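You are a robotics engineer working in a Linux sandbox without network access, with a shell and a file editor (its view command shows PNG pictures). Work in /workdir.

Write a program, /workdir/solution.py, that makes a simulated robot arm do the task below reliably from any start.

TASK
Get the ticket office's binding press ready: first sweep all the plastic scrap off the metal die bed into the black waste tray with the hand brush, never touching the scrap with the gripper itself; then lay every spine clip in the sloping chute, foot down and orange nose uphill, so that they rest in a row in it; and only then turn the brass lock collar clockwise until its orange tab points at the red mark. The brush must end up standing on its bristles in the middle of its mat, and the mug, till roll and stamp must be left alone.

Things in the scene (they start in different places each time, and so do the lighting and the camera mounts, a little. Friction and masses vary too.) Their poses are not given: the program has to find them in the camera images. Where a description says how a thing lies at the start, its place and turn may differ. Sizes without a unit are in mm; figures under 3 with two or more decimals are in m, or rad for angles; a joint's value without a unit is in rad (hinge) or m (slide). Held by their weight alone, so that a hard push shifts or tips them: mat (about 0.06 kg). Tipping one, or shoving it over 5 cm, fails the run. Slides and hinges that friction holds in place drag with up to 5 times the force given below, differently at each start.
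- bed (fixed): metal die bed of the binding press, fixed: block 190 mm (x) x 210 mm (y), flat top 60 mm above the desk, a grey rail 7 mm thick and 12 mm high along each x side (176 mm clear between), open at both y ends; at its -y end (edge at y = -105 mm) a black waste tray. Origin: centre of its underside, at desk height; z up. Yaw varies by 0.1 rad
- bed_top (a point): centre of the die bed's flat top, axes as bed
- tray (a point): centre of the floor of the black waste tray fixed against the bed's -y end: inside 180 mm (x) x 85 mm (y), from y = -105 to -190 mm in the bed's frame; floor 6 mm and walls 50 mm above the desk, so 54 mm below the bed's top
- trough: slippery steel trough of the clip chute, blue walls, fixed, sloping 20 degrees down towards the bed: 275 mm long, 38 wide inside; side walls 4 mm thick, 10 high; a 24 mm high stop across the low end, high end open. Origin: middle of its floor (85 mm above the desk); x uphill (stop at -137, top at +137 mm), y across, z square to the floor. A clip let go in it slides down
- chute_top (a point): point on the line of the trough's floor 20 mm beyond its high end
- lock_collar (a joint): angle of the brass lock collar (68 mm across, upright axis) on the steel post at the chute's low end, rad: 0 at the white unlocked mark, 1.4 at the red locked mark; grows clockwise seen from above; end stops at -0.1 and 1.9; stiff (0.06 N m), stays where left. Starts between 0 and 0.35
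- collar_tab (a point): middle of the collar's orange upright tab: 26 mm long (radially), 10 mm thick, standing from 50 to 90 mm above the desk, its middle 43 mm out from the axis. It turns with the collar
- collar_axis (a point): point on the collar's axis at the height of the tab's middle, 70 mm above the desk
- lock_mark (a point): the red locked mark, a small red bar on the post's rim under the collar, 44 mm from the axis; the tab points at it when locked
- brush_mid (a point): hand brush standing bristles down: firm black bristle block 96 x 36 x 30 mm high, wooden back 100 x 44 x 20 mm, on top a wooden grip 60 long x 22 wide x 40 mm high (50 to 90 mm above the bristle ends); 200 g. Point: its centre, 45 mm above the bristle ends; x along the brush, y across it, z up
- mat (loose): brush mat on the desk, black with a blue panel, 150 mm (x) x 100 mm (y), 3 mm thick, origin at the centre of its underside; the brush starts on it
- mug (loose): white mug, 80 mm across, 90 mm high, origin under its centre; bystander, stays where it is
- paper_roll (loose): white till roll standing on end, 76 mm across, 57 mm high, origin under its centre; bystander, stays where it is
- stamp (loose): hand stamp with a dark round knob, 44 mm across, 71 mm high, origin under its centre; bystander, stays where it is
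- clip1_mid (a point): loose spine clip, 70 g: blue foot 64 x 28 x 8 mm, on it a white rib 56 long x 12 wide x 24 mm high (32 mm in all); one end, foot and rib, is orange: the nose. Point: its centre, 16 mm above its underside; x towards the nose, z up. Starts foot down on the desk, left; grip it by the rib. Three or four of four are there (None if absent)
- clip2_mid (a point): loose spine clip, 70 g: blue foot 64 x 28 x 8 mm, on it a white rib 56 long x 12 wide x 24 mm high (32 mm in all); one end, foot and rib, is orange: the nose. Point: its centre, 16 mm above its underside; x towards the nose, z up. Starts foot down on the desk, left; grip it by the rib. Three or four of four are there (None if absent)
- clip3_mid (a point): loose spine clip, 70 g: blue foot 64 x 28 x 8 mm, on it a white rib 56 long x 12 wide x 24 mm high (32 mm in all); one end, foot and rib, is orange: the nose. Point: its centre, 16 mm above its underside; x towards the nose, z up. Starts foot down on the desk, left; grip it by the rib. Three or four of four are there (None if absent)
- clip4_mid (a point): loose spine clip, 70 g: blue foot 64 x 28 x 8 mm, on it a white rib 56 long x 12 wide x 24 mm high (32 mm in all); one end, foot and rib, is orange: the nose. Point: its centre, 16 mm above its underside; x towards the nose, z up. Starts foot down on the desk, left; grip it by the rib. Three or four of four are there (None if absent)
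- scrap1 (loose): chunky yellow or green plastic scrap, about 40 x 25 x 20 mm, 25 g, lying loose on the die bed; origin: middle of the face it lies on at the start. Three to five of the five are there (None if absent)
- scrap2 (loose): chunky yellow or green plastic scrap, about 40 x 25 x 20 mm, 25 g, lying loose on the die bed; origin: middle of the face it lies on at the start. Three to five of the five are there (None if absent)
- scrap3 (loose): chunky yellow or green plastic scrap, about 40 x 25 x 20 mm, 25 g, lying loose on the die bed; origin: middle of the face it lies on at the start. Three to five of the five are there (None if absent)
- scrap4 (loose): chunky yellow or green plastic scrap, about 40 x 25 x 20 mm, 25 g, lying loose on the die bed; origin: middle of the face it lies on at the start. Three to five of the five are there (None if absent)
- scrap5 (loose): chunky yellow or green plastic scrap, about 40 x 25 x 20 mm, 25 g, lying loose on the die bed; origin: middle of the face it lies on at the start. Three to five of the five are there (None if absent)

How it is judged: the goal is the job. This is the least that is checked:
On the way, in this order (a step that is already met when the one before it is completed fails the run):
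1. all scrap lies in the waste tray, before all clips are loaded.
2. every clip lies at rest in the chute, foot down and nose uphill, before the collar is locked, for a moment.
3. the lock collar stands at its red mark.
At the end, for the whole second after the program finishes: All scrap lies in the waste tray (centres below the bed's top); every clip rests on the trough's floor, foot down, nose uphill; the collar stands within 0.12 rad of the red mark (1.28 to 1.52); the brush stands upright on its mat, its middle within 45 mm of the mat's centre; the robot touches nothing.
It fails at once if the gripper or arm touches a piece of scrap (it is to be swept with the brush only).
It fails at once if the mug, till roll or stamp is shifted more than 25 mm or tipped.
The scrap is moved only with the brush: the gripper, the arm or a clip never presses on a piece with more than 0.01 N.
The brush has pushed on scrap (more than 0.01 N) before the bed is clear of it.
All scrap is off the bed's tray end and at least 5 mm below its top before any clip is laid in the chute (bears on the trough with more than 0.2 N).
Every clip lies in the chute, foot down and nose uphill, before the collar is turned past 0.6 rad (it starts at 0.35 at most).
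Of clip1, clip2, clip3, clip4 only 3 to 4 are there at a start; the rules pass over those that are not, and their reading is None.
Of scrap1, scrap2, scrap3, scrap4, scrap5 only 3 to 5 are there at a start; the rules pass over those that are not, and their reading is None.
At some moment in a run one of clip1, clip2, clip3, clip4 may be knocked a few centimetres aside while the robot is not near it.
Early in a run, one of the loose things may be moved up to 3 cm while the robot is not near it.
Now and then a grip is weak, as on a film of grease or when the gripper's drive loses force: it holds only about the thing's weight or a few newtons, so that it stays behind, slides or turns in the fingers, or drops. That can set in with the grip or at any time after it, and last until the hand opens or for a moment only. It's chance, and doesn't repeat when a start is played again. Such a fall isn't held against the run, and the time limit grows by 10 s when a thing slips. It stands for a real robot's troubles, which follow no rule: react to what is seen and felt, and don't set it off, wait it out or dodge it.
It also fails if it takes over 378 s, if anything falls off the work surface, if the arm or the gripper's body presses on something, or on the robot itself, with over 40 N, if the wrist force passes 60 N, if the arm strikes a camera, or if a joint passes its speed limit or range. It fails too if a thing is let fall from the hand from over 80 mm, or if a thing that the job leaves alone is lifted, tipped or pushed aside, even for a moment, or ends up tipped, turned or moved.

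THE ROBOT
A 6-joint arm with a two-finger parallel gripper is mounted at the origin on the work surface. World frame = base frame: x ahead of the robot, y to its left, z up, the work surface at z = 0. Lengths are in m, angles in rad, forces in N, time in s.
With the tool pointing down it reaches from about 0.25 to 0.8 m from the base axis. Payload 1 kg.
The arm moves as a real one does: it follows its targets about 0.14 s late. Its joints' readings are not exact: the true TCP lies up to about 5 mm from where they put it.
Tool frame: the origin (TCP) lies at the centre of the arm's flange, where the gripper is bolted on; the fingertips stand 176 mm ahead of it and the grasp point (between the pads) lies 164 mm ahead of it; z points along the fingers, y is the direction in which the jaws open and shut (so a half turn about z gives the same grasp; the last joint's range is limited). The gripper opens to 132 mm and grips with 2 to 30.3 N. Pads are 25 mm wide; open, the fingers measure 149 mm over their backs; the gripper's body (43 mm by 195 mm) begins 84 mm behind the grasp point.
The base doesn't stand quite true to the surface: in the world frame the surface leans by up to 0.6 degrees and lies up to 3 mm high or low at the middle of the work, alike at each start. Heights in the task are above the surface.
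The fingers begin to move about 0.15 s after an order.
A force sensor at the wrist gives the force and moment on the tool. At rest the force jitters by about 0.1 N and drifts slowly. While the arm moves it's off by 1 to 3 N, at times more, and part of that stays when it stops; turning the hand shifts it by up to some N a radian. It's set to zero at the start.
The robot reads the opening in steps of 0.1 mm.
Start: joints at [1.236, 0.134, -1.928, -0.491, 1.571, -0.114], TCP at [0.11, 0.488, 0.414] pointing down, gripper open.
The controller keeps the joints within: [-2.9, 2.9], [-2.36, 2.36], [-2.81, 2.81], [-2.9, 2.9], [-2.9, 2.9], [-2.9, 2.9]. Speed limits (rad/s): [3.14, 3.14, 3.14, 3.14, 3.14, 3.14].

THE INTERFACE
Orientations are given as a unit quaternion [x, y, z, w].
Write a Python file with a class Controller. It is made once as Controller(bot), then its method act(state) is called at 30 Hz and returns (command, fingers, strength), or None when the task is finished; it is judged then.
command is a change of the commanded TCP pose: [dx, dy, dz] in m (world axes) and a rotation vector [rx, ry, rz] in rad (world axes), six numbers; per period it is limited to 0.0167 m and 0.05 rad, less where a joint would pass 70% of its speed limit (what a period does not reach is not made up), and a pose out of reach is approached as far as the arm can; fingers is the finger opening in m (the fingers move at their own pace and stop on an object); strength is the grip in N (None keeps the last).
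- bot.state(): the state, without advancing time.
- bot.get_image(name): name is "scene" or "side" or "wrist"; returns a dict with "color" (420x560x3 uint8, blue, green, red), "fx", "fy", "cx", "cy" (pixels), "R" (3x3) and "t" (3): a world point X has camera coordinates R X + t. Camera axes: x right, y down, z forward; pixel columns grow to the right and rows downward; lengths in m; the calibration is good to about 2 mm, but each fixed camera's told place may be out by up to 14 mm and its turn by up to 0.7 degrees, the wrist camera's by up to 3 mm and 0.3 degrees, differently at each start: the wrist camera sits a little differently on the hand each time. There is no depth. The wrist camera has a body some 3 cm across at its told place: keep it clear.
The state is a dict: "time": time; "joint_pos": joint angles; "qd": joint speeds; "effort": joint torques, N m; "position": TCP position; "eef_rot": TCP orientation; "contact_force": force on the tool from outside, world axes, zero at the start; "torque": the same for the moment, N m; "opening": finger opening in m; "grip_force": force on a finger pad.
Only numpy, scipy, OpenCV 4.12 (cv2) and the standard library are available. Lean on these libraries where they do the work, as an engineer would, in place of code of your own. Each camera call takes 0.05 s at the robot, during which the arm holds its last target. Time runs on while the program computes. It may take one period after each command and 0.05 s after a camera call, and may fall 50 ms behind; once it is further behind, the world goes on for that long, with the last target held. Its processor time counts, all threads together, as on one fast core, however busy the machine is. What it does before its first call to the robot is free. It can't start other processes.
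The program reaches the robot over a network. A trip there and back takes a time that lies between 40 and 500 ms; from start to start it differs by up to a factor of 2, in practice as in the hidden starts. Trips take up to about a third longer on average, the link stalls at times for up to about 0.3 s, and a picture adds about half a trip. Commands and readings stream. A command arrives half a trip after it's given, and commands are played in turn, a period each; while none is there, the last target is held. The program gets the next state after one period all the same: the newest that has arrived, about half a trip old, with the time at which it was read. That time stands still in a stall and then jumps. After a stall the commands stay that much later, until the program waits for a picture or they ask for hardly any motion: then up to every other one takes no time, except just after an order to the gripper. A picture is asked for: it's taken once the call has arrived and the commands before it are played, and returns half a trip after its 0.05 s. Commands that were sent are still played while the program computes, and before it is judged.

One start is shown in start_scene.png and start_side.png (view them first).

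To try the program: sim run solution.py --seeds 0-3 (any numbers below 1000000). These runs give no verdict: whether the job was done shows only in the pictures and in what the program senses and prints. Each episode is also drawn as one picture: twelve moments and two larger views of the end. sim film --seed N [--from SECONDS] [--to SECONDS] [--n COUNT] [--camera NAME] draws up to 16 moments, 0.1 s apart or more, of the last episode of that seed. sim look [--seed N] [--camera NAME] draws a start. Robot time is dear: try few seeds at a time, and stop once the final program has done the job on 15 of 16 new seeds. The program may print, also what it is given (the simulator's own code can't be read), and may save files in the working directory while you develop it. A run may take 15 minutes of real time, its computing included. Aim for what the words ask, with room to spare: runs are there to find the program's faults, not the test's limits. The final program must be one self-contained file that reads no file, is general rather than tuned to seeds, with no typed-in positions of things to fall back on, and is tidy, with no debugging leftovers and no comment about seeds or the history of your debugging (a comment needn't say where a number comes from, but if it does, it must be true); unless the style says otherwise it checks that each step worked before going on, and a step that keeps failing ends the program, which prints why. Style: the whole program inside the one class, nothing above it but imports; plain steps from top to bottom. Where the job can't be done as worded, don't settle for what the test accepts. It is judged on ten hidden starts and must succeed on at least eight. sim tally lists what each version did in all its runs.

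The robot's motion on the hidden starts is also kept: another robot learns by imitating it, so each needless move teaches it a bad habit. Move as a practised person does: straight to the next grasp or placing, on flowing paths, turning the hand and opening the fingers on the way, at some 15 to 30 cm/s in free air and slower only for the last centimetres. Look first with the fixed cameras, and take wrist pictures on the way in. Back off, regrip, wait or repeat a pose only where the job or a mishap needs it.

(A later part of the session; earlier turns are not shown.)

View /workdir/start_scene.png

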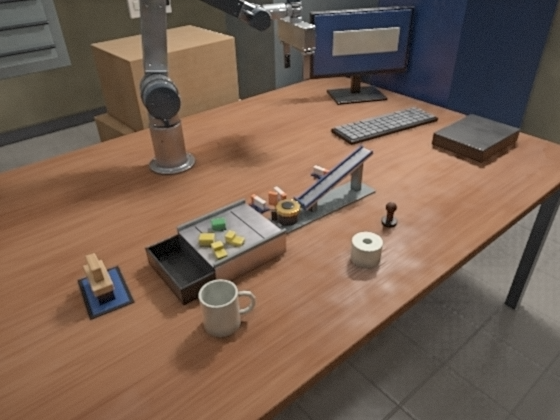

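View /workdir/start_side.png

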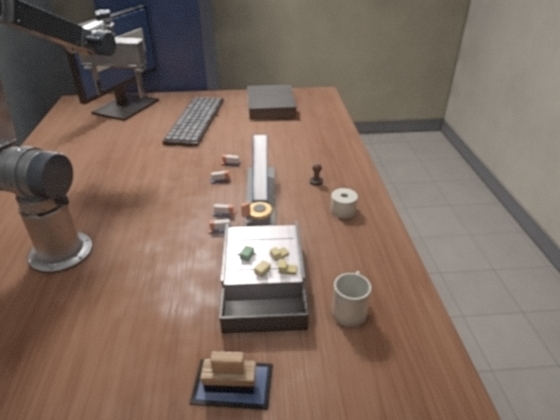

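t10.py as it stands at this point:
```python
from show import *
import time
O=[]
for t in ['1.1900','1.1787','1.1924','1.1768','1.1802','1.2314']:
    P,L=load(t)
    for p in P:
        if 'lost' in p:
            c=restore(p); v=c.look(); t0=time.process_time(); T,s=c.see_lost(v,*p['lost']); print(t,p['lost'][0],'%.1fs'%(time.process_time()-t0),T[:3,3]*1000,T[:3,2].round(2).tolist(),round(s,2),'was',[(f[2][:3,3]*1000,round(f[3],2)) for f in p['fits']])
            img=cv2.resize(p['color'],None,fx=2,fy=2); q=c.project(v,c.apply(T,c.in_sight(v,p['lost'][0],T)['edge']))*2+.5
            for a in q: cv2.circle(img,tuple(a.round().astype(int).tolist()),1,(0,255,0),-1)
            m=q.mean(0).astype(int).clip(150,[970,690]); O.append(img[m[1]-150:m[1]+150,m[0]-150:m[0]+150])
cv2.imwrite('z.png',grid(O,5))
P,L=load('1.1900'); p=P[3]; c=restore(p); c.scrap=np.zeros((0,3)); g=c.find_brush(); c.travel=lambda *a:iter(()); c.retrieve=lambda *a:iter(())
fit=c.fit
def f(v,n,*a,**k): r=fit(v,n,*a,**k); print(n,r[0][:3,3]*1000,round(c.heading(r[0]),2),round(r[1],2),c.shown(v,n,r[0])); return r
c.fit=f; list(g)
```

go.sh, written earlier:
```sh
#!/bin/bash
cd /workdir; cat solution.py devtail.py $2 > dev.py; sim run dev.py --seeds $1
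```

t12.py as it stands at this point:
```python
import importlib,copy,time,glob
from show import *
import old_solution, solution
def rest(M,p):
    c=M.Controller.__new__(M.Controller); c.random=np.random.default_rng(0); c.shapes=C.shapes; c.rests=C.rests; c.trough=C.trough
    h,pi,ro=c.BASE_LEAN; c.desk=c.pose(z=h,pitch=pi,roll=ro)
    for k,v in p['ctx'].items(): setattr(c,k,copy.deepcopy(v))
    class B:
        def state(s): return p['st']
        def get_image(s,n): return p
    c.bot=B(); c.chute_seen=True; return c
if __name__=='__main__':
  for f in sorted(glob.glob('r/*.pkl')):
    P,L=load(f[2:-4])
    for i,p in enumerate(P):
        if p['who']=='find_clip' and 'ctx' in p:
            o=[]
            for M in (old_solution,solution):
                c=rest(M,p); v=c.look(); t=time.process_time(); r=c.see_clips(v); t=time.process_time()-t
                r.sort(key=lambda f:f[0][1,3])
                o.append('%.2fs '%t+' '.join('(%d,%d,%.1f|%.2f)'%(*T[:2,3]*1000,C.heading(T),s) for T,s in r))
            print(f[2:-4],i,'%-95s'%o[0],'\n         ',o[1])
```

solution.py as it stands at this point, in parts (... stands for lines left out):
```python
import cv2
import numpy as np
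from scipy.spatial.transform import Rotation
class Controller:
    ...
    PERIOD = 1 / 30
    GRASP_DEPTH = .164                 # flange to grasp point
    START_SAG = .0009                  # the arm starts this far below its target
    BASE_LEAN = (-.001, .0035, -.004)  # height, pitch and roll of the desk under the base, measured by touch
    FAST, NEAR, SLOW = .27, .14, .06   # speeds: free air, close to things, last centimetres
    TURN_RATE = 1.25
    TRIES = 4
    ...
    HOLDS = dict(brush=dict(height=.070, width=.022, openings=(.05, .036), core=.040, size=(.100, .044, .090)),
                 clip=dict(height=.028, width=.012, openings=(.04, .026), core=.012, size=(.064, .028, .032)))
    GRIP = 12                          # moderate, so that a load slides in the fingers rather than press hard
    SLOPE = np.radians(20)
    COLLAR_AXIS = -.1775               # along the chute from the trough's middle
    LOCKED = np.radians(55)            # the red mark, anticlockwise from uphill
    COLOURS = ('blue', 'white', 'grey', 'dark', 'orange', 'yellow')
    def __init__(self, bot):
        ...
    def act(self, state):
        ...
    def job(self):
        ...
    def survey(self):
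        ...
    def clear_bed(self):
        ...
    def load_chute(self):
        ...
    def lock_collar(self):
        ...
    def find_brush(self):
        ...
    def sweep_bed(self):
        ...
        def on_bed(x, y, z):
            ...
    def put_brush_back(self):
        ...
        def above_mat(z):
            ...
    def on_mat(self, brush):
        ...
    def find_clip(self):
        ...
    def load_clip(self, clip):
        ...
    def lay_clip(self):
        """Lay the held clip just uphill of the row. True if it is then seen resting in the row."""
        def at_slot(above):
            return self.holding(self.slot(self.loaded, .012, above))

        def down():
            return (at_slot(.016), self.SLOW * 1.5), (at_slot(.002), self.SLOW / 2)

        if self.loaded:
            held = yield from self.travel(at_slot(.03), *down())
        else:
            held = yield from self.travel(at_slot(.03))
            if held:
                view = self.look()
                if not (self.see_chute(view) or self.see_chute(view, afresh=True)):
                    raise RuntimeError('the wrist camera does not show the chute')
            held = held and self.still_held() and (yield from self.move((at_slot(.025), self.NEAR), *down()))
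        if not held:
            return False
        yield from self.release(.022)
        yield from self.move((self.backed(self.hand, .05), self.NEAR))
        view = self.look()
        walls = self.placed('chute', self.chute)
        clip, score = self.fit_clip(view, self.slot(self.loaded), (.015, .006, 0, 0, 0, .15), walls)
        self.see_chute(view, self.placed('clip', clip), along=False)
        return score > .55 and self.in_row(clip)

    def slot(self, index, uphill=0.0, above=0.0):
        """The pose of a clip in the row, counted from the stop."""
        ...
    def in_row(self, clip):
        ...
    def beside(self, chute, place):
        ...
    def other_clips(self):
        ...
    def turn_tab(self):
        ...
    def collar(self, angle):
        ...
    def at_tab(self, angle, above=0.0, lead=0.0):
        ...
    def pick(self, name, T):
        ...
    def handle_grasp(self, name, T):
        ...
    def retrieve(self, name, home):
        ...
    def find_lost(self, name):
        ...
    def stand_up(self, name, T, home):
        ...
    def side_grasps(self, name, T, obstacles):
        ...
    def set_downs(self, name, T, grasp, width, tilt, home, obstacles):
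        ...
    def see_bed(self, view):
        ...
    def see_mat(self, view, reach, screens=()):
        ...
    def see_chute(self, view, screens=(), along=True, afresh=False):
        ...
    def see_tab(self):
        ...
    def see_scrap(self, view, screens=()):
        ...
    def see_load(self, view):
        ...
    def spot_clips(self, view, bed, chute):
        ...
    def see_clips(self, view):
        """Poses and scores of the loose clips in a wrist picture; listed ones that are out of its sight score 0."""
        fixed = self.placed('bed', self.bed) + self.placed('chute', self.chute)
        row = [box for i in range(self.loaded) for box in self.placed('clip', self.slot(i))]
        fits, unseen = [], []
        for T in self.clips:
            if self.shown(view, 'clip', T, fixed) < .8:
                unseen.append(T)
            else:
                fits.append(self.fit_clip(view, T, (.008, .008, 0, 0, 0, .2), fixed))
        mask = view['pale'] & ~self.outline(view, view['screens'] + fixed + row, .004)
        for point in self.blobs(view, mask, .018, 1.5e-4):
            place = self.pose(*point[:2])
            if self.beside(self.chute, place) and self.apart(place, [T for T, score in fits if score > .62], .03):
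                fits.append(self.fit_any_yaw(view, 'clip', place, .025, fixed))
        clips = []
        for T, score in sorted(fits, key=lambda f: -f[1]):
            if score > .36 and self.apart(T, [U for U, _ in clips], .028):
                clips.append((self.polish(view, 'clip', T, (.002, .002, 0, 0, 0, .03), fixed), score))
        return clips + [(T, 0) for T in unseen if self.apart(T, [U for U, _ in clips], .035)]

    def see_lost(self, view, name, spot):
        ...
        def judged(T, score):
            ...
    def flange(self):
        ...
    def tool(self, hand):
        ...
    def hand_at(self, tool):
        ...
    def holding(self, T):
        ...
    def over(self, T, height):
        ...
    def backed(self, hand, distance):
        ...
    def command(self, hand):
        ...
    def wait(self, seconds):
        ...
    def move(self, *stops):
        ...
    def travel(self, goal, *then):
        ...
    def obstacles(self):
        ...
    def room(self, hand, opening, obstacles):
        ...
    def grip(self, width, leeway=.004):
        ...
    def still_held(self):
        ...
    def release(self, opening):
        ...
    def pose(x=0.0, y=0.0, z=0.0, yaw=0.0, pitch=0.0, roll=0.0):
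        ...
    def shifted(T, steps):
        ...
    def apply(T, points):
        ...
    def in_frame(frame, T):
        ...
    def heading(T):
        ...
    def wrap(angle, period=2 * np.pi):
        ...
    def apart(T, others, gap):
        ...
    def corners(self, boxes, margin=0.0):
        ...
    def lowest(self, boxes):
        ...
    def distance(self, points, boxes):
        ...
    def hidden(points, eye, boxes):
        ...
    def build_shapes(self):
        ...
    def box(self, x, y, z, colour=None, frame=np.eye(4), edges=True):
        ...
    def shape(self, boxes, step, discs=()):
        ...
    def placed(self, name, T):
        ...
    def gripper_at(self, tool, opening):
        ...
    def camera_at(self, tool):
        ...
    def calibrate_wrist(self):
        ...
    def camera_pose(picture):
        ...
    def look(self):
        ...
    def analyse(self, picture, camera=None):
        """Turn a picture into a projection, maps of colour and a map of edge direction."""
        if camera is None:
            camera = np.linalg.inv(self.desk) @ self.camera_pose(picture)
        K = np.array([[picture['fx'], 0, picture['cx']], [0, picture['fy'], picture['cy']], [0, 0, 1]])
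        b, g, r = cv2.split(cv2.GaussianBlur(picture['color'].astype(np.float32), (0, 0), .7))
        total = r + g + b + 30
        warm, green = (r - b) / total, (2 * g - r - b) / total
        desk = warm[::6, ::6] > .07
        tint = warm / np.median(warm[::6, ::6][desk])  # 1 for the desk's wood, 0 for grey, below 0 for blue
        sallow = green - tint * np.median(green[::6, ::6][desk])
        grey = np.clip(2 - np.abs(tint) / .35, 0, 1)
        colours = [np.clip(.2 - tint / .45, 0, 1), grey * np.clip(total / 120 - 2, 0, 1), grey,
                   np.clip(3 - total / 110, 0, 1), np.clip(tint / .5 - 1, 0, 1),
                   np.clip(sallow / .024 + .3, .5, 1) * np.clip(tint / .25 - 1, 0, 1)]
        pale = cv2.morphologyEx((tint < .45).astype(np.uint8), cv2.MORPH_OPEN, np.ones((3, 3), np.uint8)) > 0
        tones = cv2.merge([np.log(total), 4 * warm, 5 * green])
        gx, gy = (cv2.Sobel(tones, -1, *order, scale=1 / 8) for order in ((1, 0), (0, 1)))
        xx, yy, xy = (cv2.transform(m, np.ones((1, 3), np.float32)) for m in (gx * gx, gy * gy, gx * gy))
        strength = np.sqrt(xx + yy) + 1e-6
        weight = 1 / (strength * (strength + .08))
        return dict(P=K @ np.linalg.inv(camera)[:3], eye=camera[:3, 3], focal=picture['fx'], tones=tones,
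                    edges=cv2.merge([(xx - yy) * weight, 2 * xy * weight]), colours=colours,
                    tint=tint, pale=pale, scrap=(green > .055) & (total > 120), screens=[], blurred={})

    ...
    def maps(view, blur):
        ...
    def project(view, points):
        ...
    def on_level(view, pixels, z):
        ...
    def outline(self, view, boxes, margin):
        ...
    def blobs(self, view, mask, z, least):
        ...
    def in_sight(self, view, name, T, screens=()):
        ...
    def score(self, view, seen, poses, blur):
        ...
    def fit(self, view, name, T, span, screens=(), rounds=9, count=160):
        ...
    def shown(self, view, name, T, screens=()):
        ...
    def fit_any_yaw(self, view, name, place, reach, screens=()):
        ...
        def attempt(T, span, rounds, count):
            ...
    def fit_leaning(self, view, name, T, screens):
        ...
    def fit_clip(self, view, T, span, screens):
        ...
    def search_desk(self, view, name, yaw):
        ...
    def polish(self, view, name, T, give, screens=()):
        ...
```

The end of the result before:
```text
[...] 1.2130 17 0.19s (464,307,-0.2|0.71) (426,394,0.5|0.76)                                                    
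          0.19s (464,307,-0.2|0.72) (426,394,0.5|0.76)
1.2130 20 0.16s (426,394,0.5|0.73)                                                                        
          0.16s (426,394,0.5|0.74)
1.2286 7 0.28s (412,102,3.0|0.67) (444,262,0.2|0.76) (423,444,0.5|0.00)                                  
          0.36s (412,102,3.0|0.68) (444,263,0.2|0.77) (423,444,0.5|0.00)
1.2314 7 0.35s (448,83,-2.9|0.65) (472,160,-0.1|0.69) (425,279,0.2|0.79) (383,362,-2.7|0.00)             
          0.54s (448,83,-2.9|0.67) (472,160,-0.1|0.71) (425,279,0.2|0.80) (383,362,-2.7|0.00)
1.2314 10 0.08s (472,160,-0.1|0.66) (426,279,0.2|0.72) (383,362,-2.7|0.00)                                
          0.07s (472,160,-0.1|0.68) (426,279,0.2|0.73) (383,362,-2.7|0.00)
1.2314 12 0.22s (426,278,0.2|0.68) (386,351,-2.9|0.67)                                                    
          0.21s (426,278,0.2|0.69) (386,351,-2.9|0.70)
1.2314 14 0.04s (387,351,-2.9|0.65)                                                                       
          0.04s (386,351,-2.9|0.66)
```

```bash
cd /workdir && cat > t13.py <<'E'
from t12 import *
out=[]
for t,i in (('1.2130',7),('1.1985',10),('1.1814',7),('1.1924',8),('1.1924',15),('1.1751',10)):
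    P,L=load(t); p=P[i]; c=rest(solution,p); v=c.look()
    fixed = c.placed('bed', c.bed) + c.placed('chute', c.chute)
    m=v['pale'] & ~c.outline(v, v['screens']+fixed,.004); img=p['color'].copy(); img[m]=img[m]//2+np.uint8([120,0,120])
    for T,s in c.see_clips(v):
        for q in C.project(v,C.apply(T,C.in_sight(v,'clip',T)['edge'])): cv2.circle(img,tuple(q.round().astype(int).tolist()),1,(0,255,0) if s>.5 else (0,0,255),-1)
    out.append(img)
cv2.imwrite('z.png',grid(out,3))
E
OMP_NUM_THREADS=1 python3 t13.py
```

View /workdir/z.png

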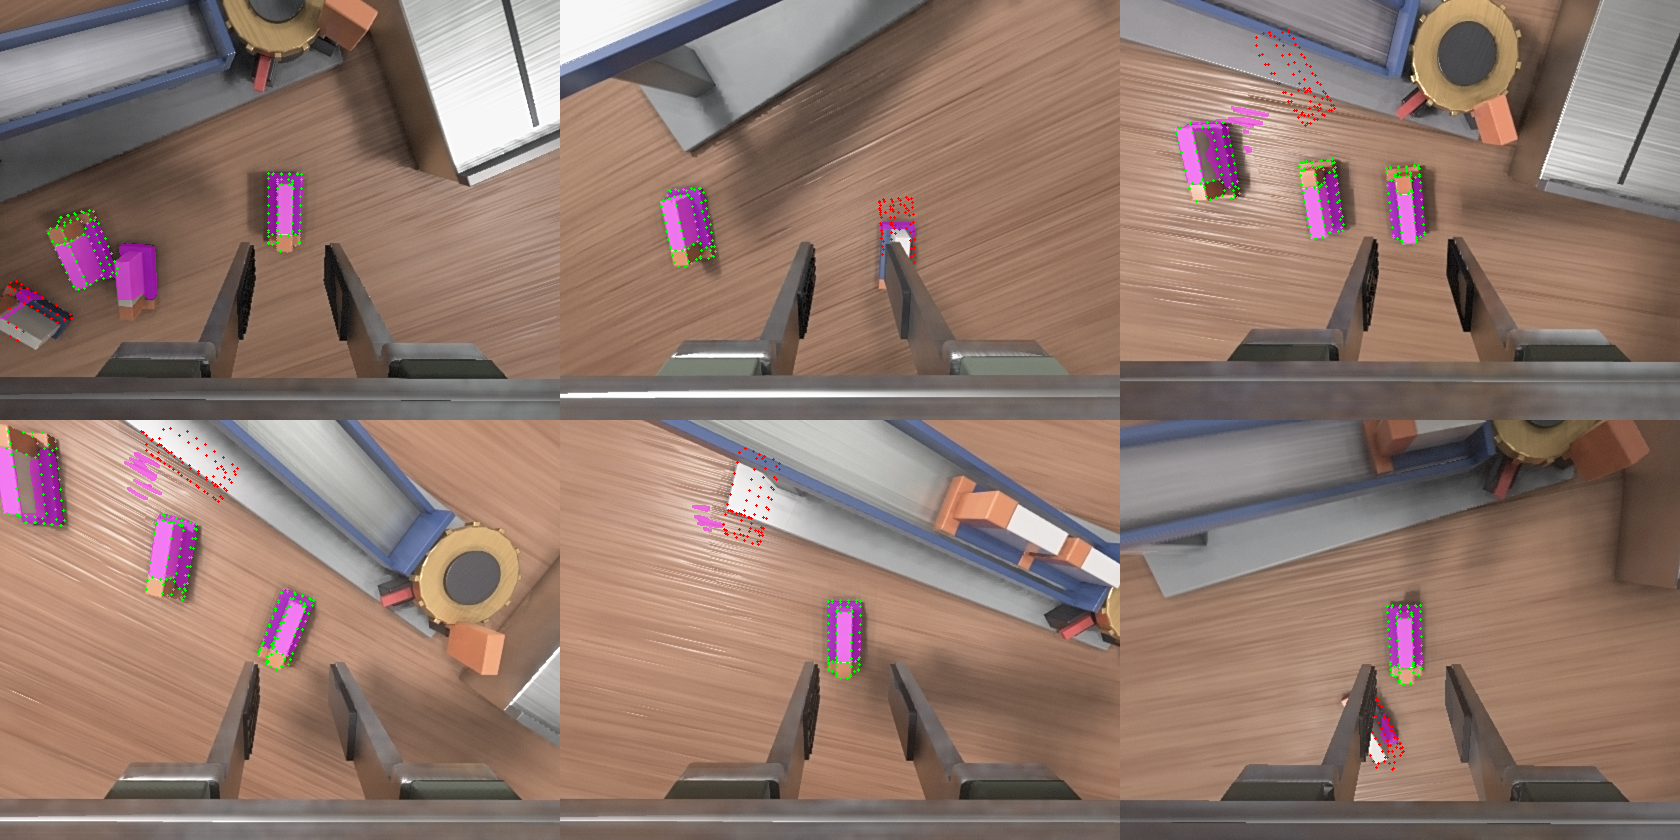

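```bash
cd /workdir && python3 - <<'E'
s=open('solution.py').read()
s=s.replace("""        mask = view['pale'] & ~self.outline(view, view['screens'] + fixed + row, .004)
        for point in self.blobs(view, mask, .018, 1.5e-4):
            place = self.pose(*point[:2])
            if self.beside(self.chute, place) and self.apart(place, [T for T, score in fits if score > .62], .03):
""","""        free = ~self.outline(view, view['screens'] + fixed + row, .004)
        feet, ribs = free & (view['tint'] < -.2), free & view['pale']  # glare can wash out the blue of a foot
        for point in self.blobs(view, feet, .006, 6e-5) + self.blobs(view, ribs, .02, 1.5e-4):
            place = self.pose(*point[:2])
            if self.beside(self.chute, place) and self.apart(place, [T for T, score in fits if score > .62], .03):
""")
s=s.replace("(tint < .45).astype(np.uint8), cv2.MORPH_OPEN, np.ones((3, 3), np.uint8)","(tint < .3).astype(np.uint8), cv2.MORPH_OPEN, np.ones((4, 4), np.uint8)")
s=s.replace("if score > .36 and self.apart(T, [U for U, _ in clips], .028)","if score > .4 and self.apart(T, [U for U, _ in clips], .028)")
open('solution.py','w').write(s)
E
OMP_NUM_THREADS=1 python3 t12.py; OMP_NUM_THREADS=1 python3 t10.py
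```

```text
1.1751 7 0.33s (461,84,-3.0|0.62) (464,172,3.0|0.57)                                                     
          0.76s (461,84,-3.0|0.65) (464,172,3.0|0.59) (392,221,0.3|0.57)
1.1751 10 0.15s (463,172,3.0|0.63)                                                                        
          0.26s (463,172,3.0|0.65)
1.1751 13 0.00s                                                                                           
          0.16s (391,220,0.3|0.63)
1.1768 9 0.27s (420,100,2.7|0.68) (421,195,-2.7|0.69) (481,281,0.4|0.72)                                 
          0.25s (420,100,2.7|0.70) (421,195,-2.7|0.71) (481,281,0.4|0.74)
1.1768 12 0.23s (421,193,-2.7|0.66) (481,280,0.4|0.73) (464,399,-0.2|0.76)                                
          0.26s (421,193,-2.7|0.68) (481,280,0.4|0.74) (464,399,-0.2|0.77)
1.1768 16 0.16s (481,280,0.4|0.68) (465,399,-0.2|0.72)                                                    
          0.17s (481,280,0.4|0.70) (465,399,-0.2|0.74)
1.1768 18 0.14s (465,400,-0.2|0.66)                                                                       
          0.13s (465,400,-0.2|0.69)
1.1787 10 0.32s (472,107,0.0|0.64) (472,230,-2.9|0.63) (370,356,0.0|0.00) (444,359,0.0|0.45)              
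          0.41s (472,107,0.0|0.66) (472,230,-2.9|0.65) (370,356,0.0|0.00) (444,359,0.0|0.45)
1.1787 13 0.21s (472,230,-2.9|0.68) (445,358,0.0|0.72)                                                    
          0.23s (472,230,-2.9|0.70) (445,358,0.0|0.73)
1.1787 17 0.15s (445,358,0.0|0.70)                                                                        
          0.16s (445,358,0.0|0.71)
1.1802 7 0.28s (413,111,-3.1|0.65) (434,369,0.4|0.00)                                                    
          0.74s (413,111,-3.1|0.67) (471,228,-2.9|0.59) (454,299,-0.3|0.58) (434,369,0.4|0.00)
1.1802 11 0.32s (473,226,-2.9|0.66) (456,298,-0.3|0.62) (439,372,0.4|0.65)                                
          0.33s (473,226,-2.9|0.68) (456,298,-0.3|0.64) (439,372,0.4|0.67)
1.1814 7 0.19s (403,124,0.3|0.73) (395,198,0.3|0.74) (410,292,-2.9|0.66)                                 
          0.21s (403,124,0.3|0.75) (395,198,0.3|0.75) (410,292,-2.9|0.69)
1.1814 10 0.07s (395,198,0.3|0.73) (410,292,-2.9|0.67)                                                    
          0.07s (395,198,0.3|0.75) (410,292,-2.9|0.70)
1.1814 12 0.04s (410,292,-2.9|0.68)                                                                       
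          0.04s (410,292,-2.9|0.70)
1.1849 7 0.22s (455,60,-0.3|0.69) (490,232,-2.9|0.69) (372,233,0.5|0.00) (377,387,-2.7|0.00)             
          0.21s (455,60,-0.3|0.70) (490,232,-2.9|0.70) (372,233,0.5|0.00) (377,387,-2.7|0.00)
1.1849 10 0.32s (491,231,-2.9|0.64) (392,287,0.4|0.62) (386,387,3.0|0.70)                                 
          0.39s (491,231,-2.9|0.65) (392,287,0.4|0.65) (386,387,3.0|0.72)
1.1849 12 0.09s (491,231,-2.9|0.66) (385,387,3.0|0.68)                                                    
          0.09s (491,231,-2.9|0.67) (385,387,3.0|0.69)
1.1849 14 0.05s (386,387,3.0|0.65)                                                                        
          0.06s (386,387,3.0|0.67)
1.1907 7 0.34s (424,23,-0.2|0.73) (463,123,-2.9|0.75) (443,229,-0.2|0.70) (396,246,-0.1|0.00)            
          0.35s (424,23,-0.2|0.74) (463,123,-2.9|0.76) (443,229,-0.2|0.72) (396,246,-0.1|0.00)
1.1907 12 0.24s (463,122,-2.9|0.68) (443,227,-0.2|0.69)                                                   
          0.24s (463,122,-2.9|0.70) (444,227,-0.2|0.70)
1.1907 15 0.18s (444,227,-0.2|0.70)                                                                       
          0.19s (444,227,-0.2|0.71)
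1.1924 8 0.33s (405,191,-3.0|0.64) (419,417,0.4|0.65)                                                    
          0.45s (405,191,-3.0|0.67) (413,302,-2.9|0.64) (419,417,0.4|0.67)
1.1924 11 0.32s (414,301,-2.9|0.69) (420,418,0.4|0.68)                                                    
          0.40s (414,301,-2.9|0.71) (420,418,0.4|0.69)
1.1924 15 0.18s (414,302,-2.9|0.67)                                                                       
          0.16s (414,302,-2.9|0.69)
1.1985 7 0.35s (413,182,-0.1|0.70) (419,266,2.7|0.71) (479,392,2.8|0.76)                                 
          0.33s (413,182,-0.1|0.72) (419,266,2.7|0.73) (479,392,2.8|0.78)
1.1985 10 0.19s (371,239,2.7|0.53) (479,393,2.8|0.75)                                                     
          0.34s (371,239,2.7|0.55) (479,393,2.8|0.77)
1.1985 11 0.19s (371,238,2.7|0.78) (481,393,2.8|0.72)                                                     
          0.18s (371,238,2.7|0.79) (481,393,2.8|0.75)
1.1985 13 0.05s (371,240,2.7|0.71)                                                                        
          0.05s (371,240,2.7|0.74)
1.2130 7 0.54s (428,127,2.7|0.70) (420,279,2.7|0.69) (464,307,-0.2|0.74) (426,393,0.5|0.51)              
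          0.64s (428,127,2.7|0.72) (419,279,2.7|0.70) (464,307,-0.2|0.75) (426,393,0.5|0.50)
1.2130 14 0.21s (420,279,2.7|0.71) (464,307,-0.1|0.73) (425,394,0.5|0.77)                                 
          0.21s (420,279,2.7|0.73) (464,307,-0.1|0.75) (425,394,0.5|0.78)
1.2130 17 0.18s (464,307,-0.2|0.71) (426,394,0.5|0.76)                                                    
          0.19s (464,307,-0.1|0.72) (426,394,0.5|0.76)
1.2130 20 0.16s (426,394,0.5|0.73)                                                                        
          0.16s (426,394,0.5|0.74)
1.2286 7 0.29s (412,102,3.0|0.67) (444,262,0.2|0.76) (423,444,0.5|0.00)                                  
          0.30s (412,102,3.0|0.68) (444,262,0.2|0.77) (423,444,0.5|0.00)
1.2314 7 0.33s (448,83,-2.9|0.65) (472,160,-0.1|0.69) (425,279,0.2|0.79) (383,362,-2.7|0.00)             
          0.48s (448,83,-2.9|0.68) (472,160,-0.1|0.71) (425,279,0.2|0.80) (383,362,-2.7|0.00)
1.2314 10 0.08s (472,160,-0.1|0.66) (426,279,0.2|0.72) (383,362,-2.7|0.00)                                
          0.08s (472,160,-0.1|0.68) (426,279,0.2|0.73) (383,362,-2.7|0.00)
1.2314 12 0.21s (426,278,0.2|0.68) (386,351,-2.9|0.67)                                                    
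          0.21s (426,278,0.2|0.69) (386,351,-2.9|0.70)
1.2314 14 0.04s (387,351,-2.9|0.65)                                                                       
          0.05s (386,351,-2.9|0.66)
1.1900 brush 1.3s [ 545.4 -398.    13.5] [-0.11, 0.81, 0.58] 0.64 was [(array([ 540.5, -364.9,    0. ]), np.float64(0.66))]
1.1900 brush 2.9s [ 550.2 -419.8   21.2] [-0.04, 1.0, 0.0] 0.64 was [(array([ 550.2, -419.7,   21.2]), np.float64(0.64))]
1.1787 brush 9.7s [ 574.5 -119.6   76.3] [0.29, 0.96, 0.05] 0.52 was [(array([ 574.4, -119. ,   75.1]), np.float64(0.6))]
1.1787 brush 0.9s [ 527.2 -417.5    0.2] [0.05, -0.01, 1.0] 0.7 was [(array([ 529.4, -417.6,    0. ]), np.float64(0.7))]
1.1787 clip 0.8s [418.8 213.5  15.8] [0.49, -0.82, -0.31] 0.62 was [(array([418.7, 213.7,  15.8]), np.float64(0.58))]
1.1787 clip 0.3s [472.2 223.4   0. ] [0.0, 0.0, 1.0] 0.68 was [(array([472.7, 223.6,   0. ]), np.float64(0.66))]
1.1924 brush 1.8s [ 535.9 -319.6    6.8] [0.02, -0.25, 0.97] 0.64 was [(array([ 537.4, -329. ,    0. ]), np.float64(0.69))]
1.1924 clip 0.9s [365.8 407.5  15.8] [0.58, -0.75, -0.31] 0.66 was [(array([365.8, 407.7,  15.8]), np.float64(0.64))]
1.1924 clip 0.3s [425.3 408.7   0. ] [0.0, 0.0, 1.0] 0.66 was [(array([425.4, 408.9,   0. ]), np.float64(0.65))]
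1.1768 brush 1.6s [ 573.  -168.6   60. ] [0.0, 0.0, 1.0] 0.63 was [(array([ 573. , -168.6,   60. ]), np.float64(0.67))]
1.1768 clip 0.8s [363.8 188.1  15.8] [0.06, 0.95, -0.31] 0.67 was [(array([363.8, 188.2,  15.8]), np.float64(0.64))]
1.1768 clip 0.3s [417.7 197.3   0. ] [0.0, 0.0, 1.0] 0.65 was [(array([417.6, 197.2,   0. ]), np.float64(0.62))]
1.1802 clip 1.0s [513.6 159.4   0. ] [0.0, 0.0, 1.0] 0.61 was [(array([513.6, 159.5,   0. ]), np.float64(0.59))]
1.1802 clip 2.7s [584.3 252.1  85.9] [1.0, -0.06, 0.04] 0.7 was [(array([584.2, 251.9,  84.4]), np.float64(0.68))]
1.2314 clip 0.4s [387.9 347.9   0. ] [0.0, 0.0, 1.0] 0.68 was [(array([388.9, 348. ,   0. ]), np.float64(0.65))]
mat [ 490.6 -448.5    0. ] -0.28 0.55 0.925
brush [ 495.2 -440.2    3. ] -0.43 0.52 0.8902439024390244
brush [ 494.7 -444.1    3. ] -0.29 0.56 0.9156626506024096
brush [ 494.1 -443.5    3. ] -0.13 0.42 0.9310344827586207
mat [ 490.6 -448.5    0. ] -0.28 0.73 0.925
```

```bash
cd /workdir && python3 - <<'E'
s=open('solution.py').read()
s=s.replace("""        self.see_chute(view, self.placed('clip', clip), along=False)
""","""        self.see_chute(view, self.placed('clip', clip), along=False)
        if not self.clips:
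            view['screens'] += self.placed('clip', clip)
            self.clips = [T for T, score in self.see_clips(view) if score > .5]
""")
open('solution.py','w').write(s)
E
cat > t14.py <<'E'
from t12 import *
for f in sorted(glob.glob('r/*.pkl')):
    P,L=load(f[2:-4])
    for i,p in enumerate(P):
        fc=[x for x in p['fits'] if x[0]=='fc']
        if p['who']=='lay_clip' and 'ctx' in p and fc:
            c=rest(solution,p); was=c.clips; c.clips=[]; v=c.look(); v['screens']+=c.placed('clip',fc[0][2]); r=c.see_clips(v)
            print(f[2:-4],i,' '.join('(%d,%d,%.1f|%.2f)'%(*T[:2,3]*1000,C.heading(T),s) for T,s in r),' listed',[T[:2,3].round(3)*1000 for T in was])
E
OMP_NUM_THREADS=1 python3 t14.py; ./go.sh 103
```

```text
1.1751 9 (462,176,3.0|0.60) (389,225,0.3|0.55)  listed [array([464., 173.])]
1.1751 11 (389,224,0.3|0.61)  listed []
1.1768 11 (421,197,-2.7|0.74) (467,279,-2.7|0.57)  listed [array([421., 196.]), array([481., 282.])]
1.1768 15 (482,283,0.4|0.71)  listed [array([481., 280.]), array([464., 399.])]
1.1768 17 (466,399,-0.2|0.63)  listed [array([465., 400.])]
1.1768 19   listed []
1.1787 12 (472,231,-2.9|0.75) (445,360,0.0|0.67)  listed [array([472., 231.]), array([445., 360.]), array([370., 357.])]
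1.1787 16 (445,361,0.0|0.74)  listed [array([446., 358.])]
1.1787 18   listed []
1.1802 10 (470,229,-2.9|0.57) (454,301,-0.3|0.54)  listed [array([434., 369.])]
1.1814 9 (396,199,0.3|0.74) (411,294,-2.9|0.69)  listed [array([395., 199.]), array([410., 293.])]
1.1814 11 (411,293,-2.9|0.66)  listed [array([411., 293.])]
1.1814 13   listed []
1.1849 9 (385,389,3.0|0.70) (491,232,-2.9|0.67) (391,288,0.4|0.67)  listed [array([490., 233.]), array([373., 233.]), array([377., 388.])]
1.1849 11 (385,388,3.0|0.70) (491,232,-2.9|0.67)  listed [array([491., 232.]), array([386., 387.])]
1.1849 13 (385,389,3.0|0.68)  listed [array([386., 388.])]
1.1849 15   listed []
1.1907 11 (464,122,-2.9|0.71) (444,229,-0.2|0.68)  listed [array([463., 123.]), array([444., 229.]), array([396., 246.])]
1.1907 14 (444,229,-0.2|0.69)  listed [array([444., 228.])]
1.1907 17   listed []
1.1924 10 (412,303,-2.9|0.60)  listed [array([419., 418.])]
1.1924 14 (414,303,-2.9|0.61)  listed [array([415., 301.])]
1.1924 16   listed []
1.1985 9 (371,240,2.7|0.77)  listed [array([419., 266.]), array([479., 395.])]
1.1985 12 (369,242,2.7|0.74)  listed [array([371., 238.])]
1.1985 14   listed []
1.2130 13 (418,284,2.7|0.72) (463,311,-0.2|0.71)  listed [array([420., 280.]), array([464., 307.]), array([426., 394.])]
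1.2130 16 (463,312,-0.2|0.74) (423,401,0.5|0.69)  listed [array([464., 308.]), array([426., 394.])]
1.2130 19 (427,395,0.5|0.76)  listed [array([426., 394.])]
1.2130 21   listed []
1.2286 10 (443,266,0.2|0.73)  listed [array([445., 263.]), array([423., 444.])]
1.2314 9 (472,162,-0.1|0.73) (425,282,0.2|0.72)  listed [array([472., 160.]), array([426., 279.]), array([383., 362.])]
1.2314 11 (385,352,-2.9|0.76) (426,279,0.2|0.75)  listed [array([426., 279.]), array([383., 362.])]
1.2314 13 (386,351,-2.9|0.74)  listed [array([386., 351.])]
1.2314 16   listed []
seed 103: ran (54.26 s, 1.62 s of it while the program computed)
  peaks (forces smoothed over 0.04 s; joint_speed as a share of its limit): {'wrist_N': 25.85, 'joint_speed': 0.49}
  printed:
    tag 1.1918
    Done: bed swept, 3 clips laid, collar 0.03 rad off its mark.
seed 103 drawn, picture: /workdir/pics/film_44_103.png
1 run
```

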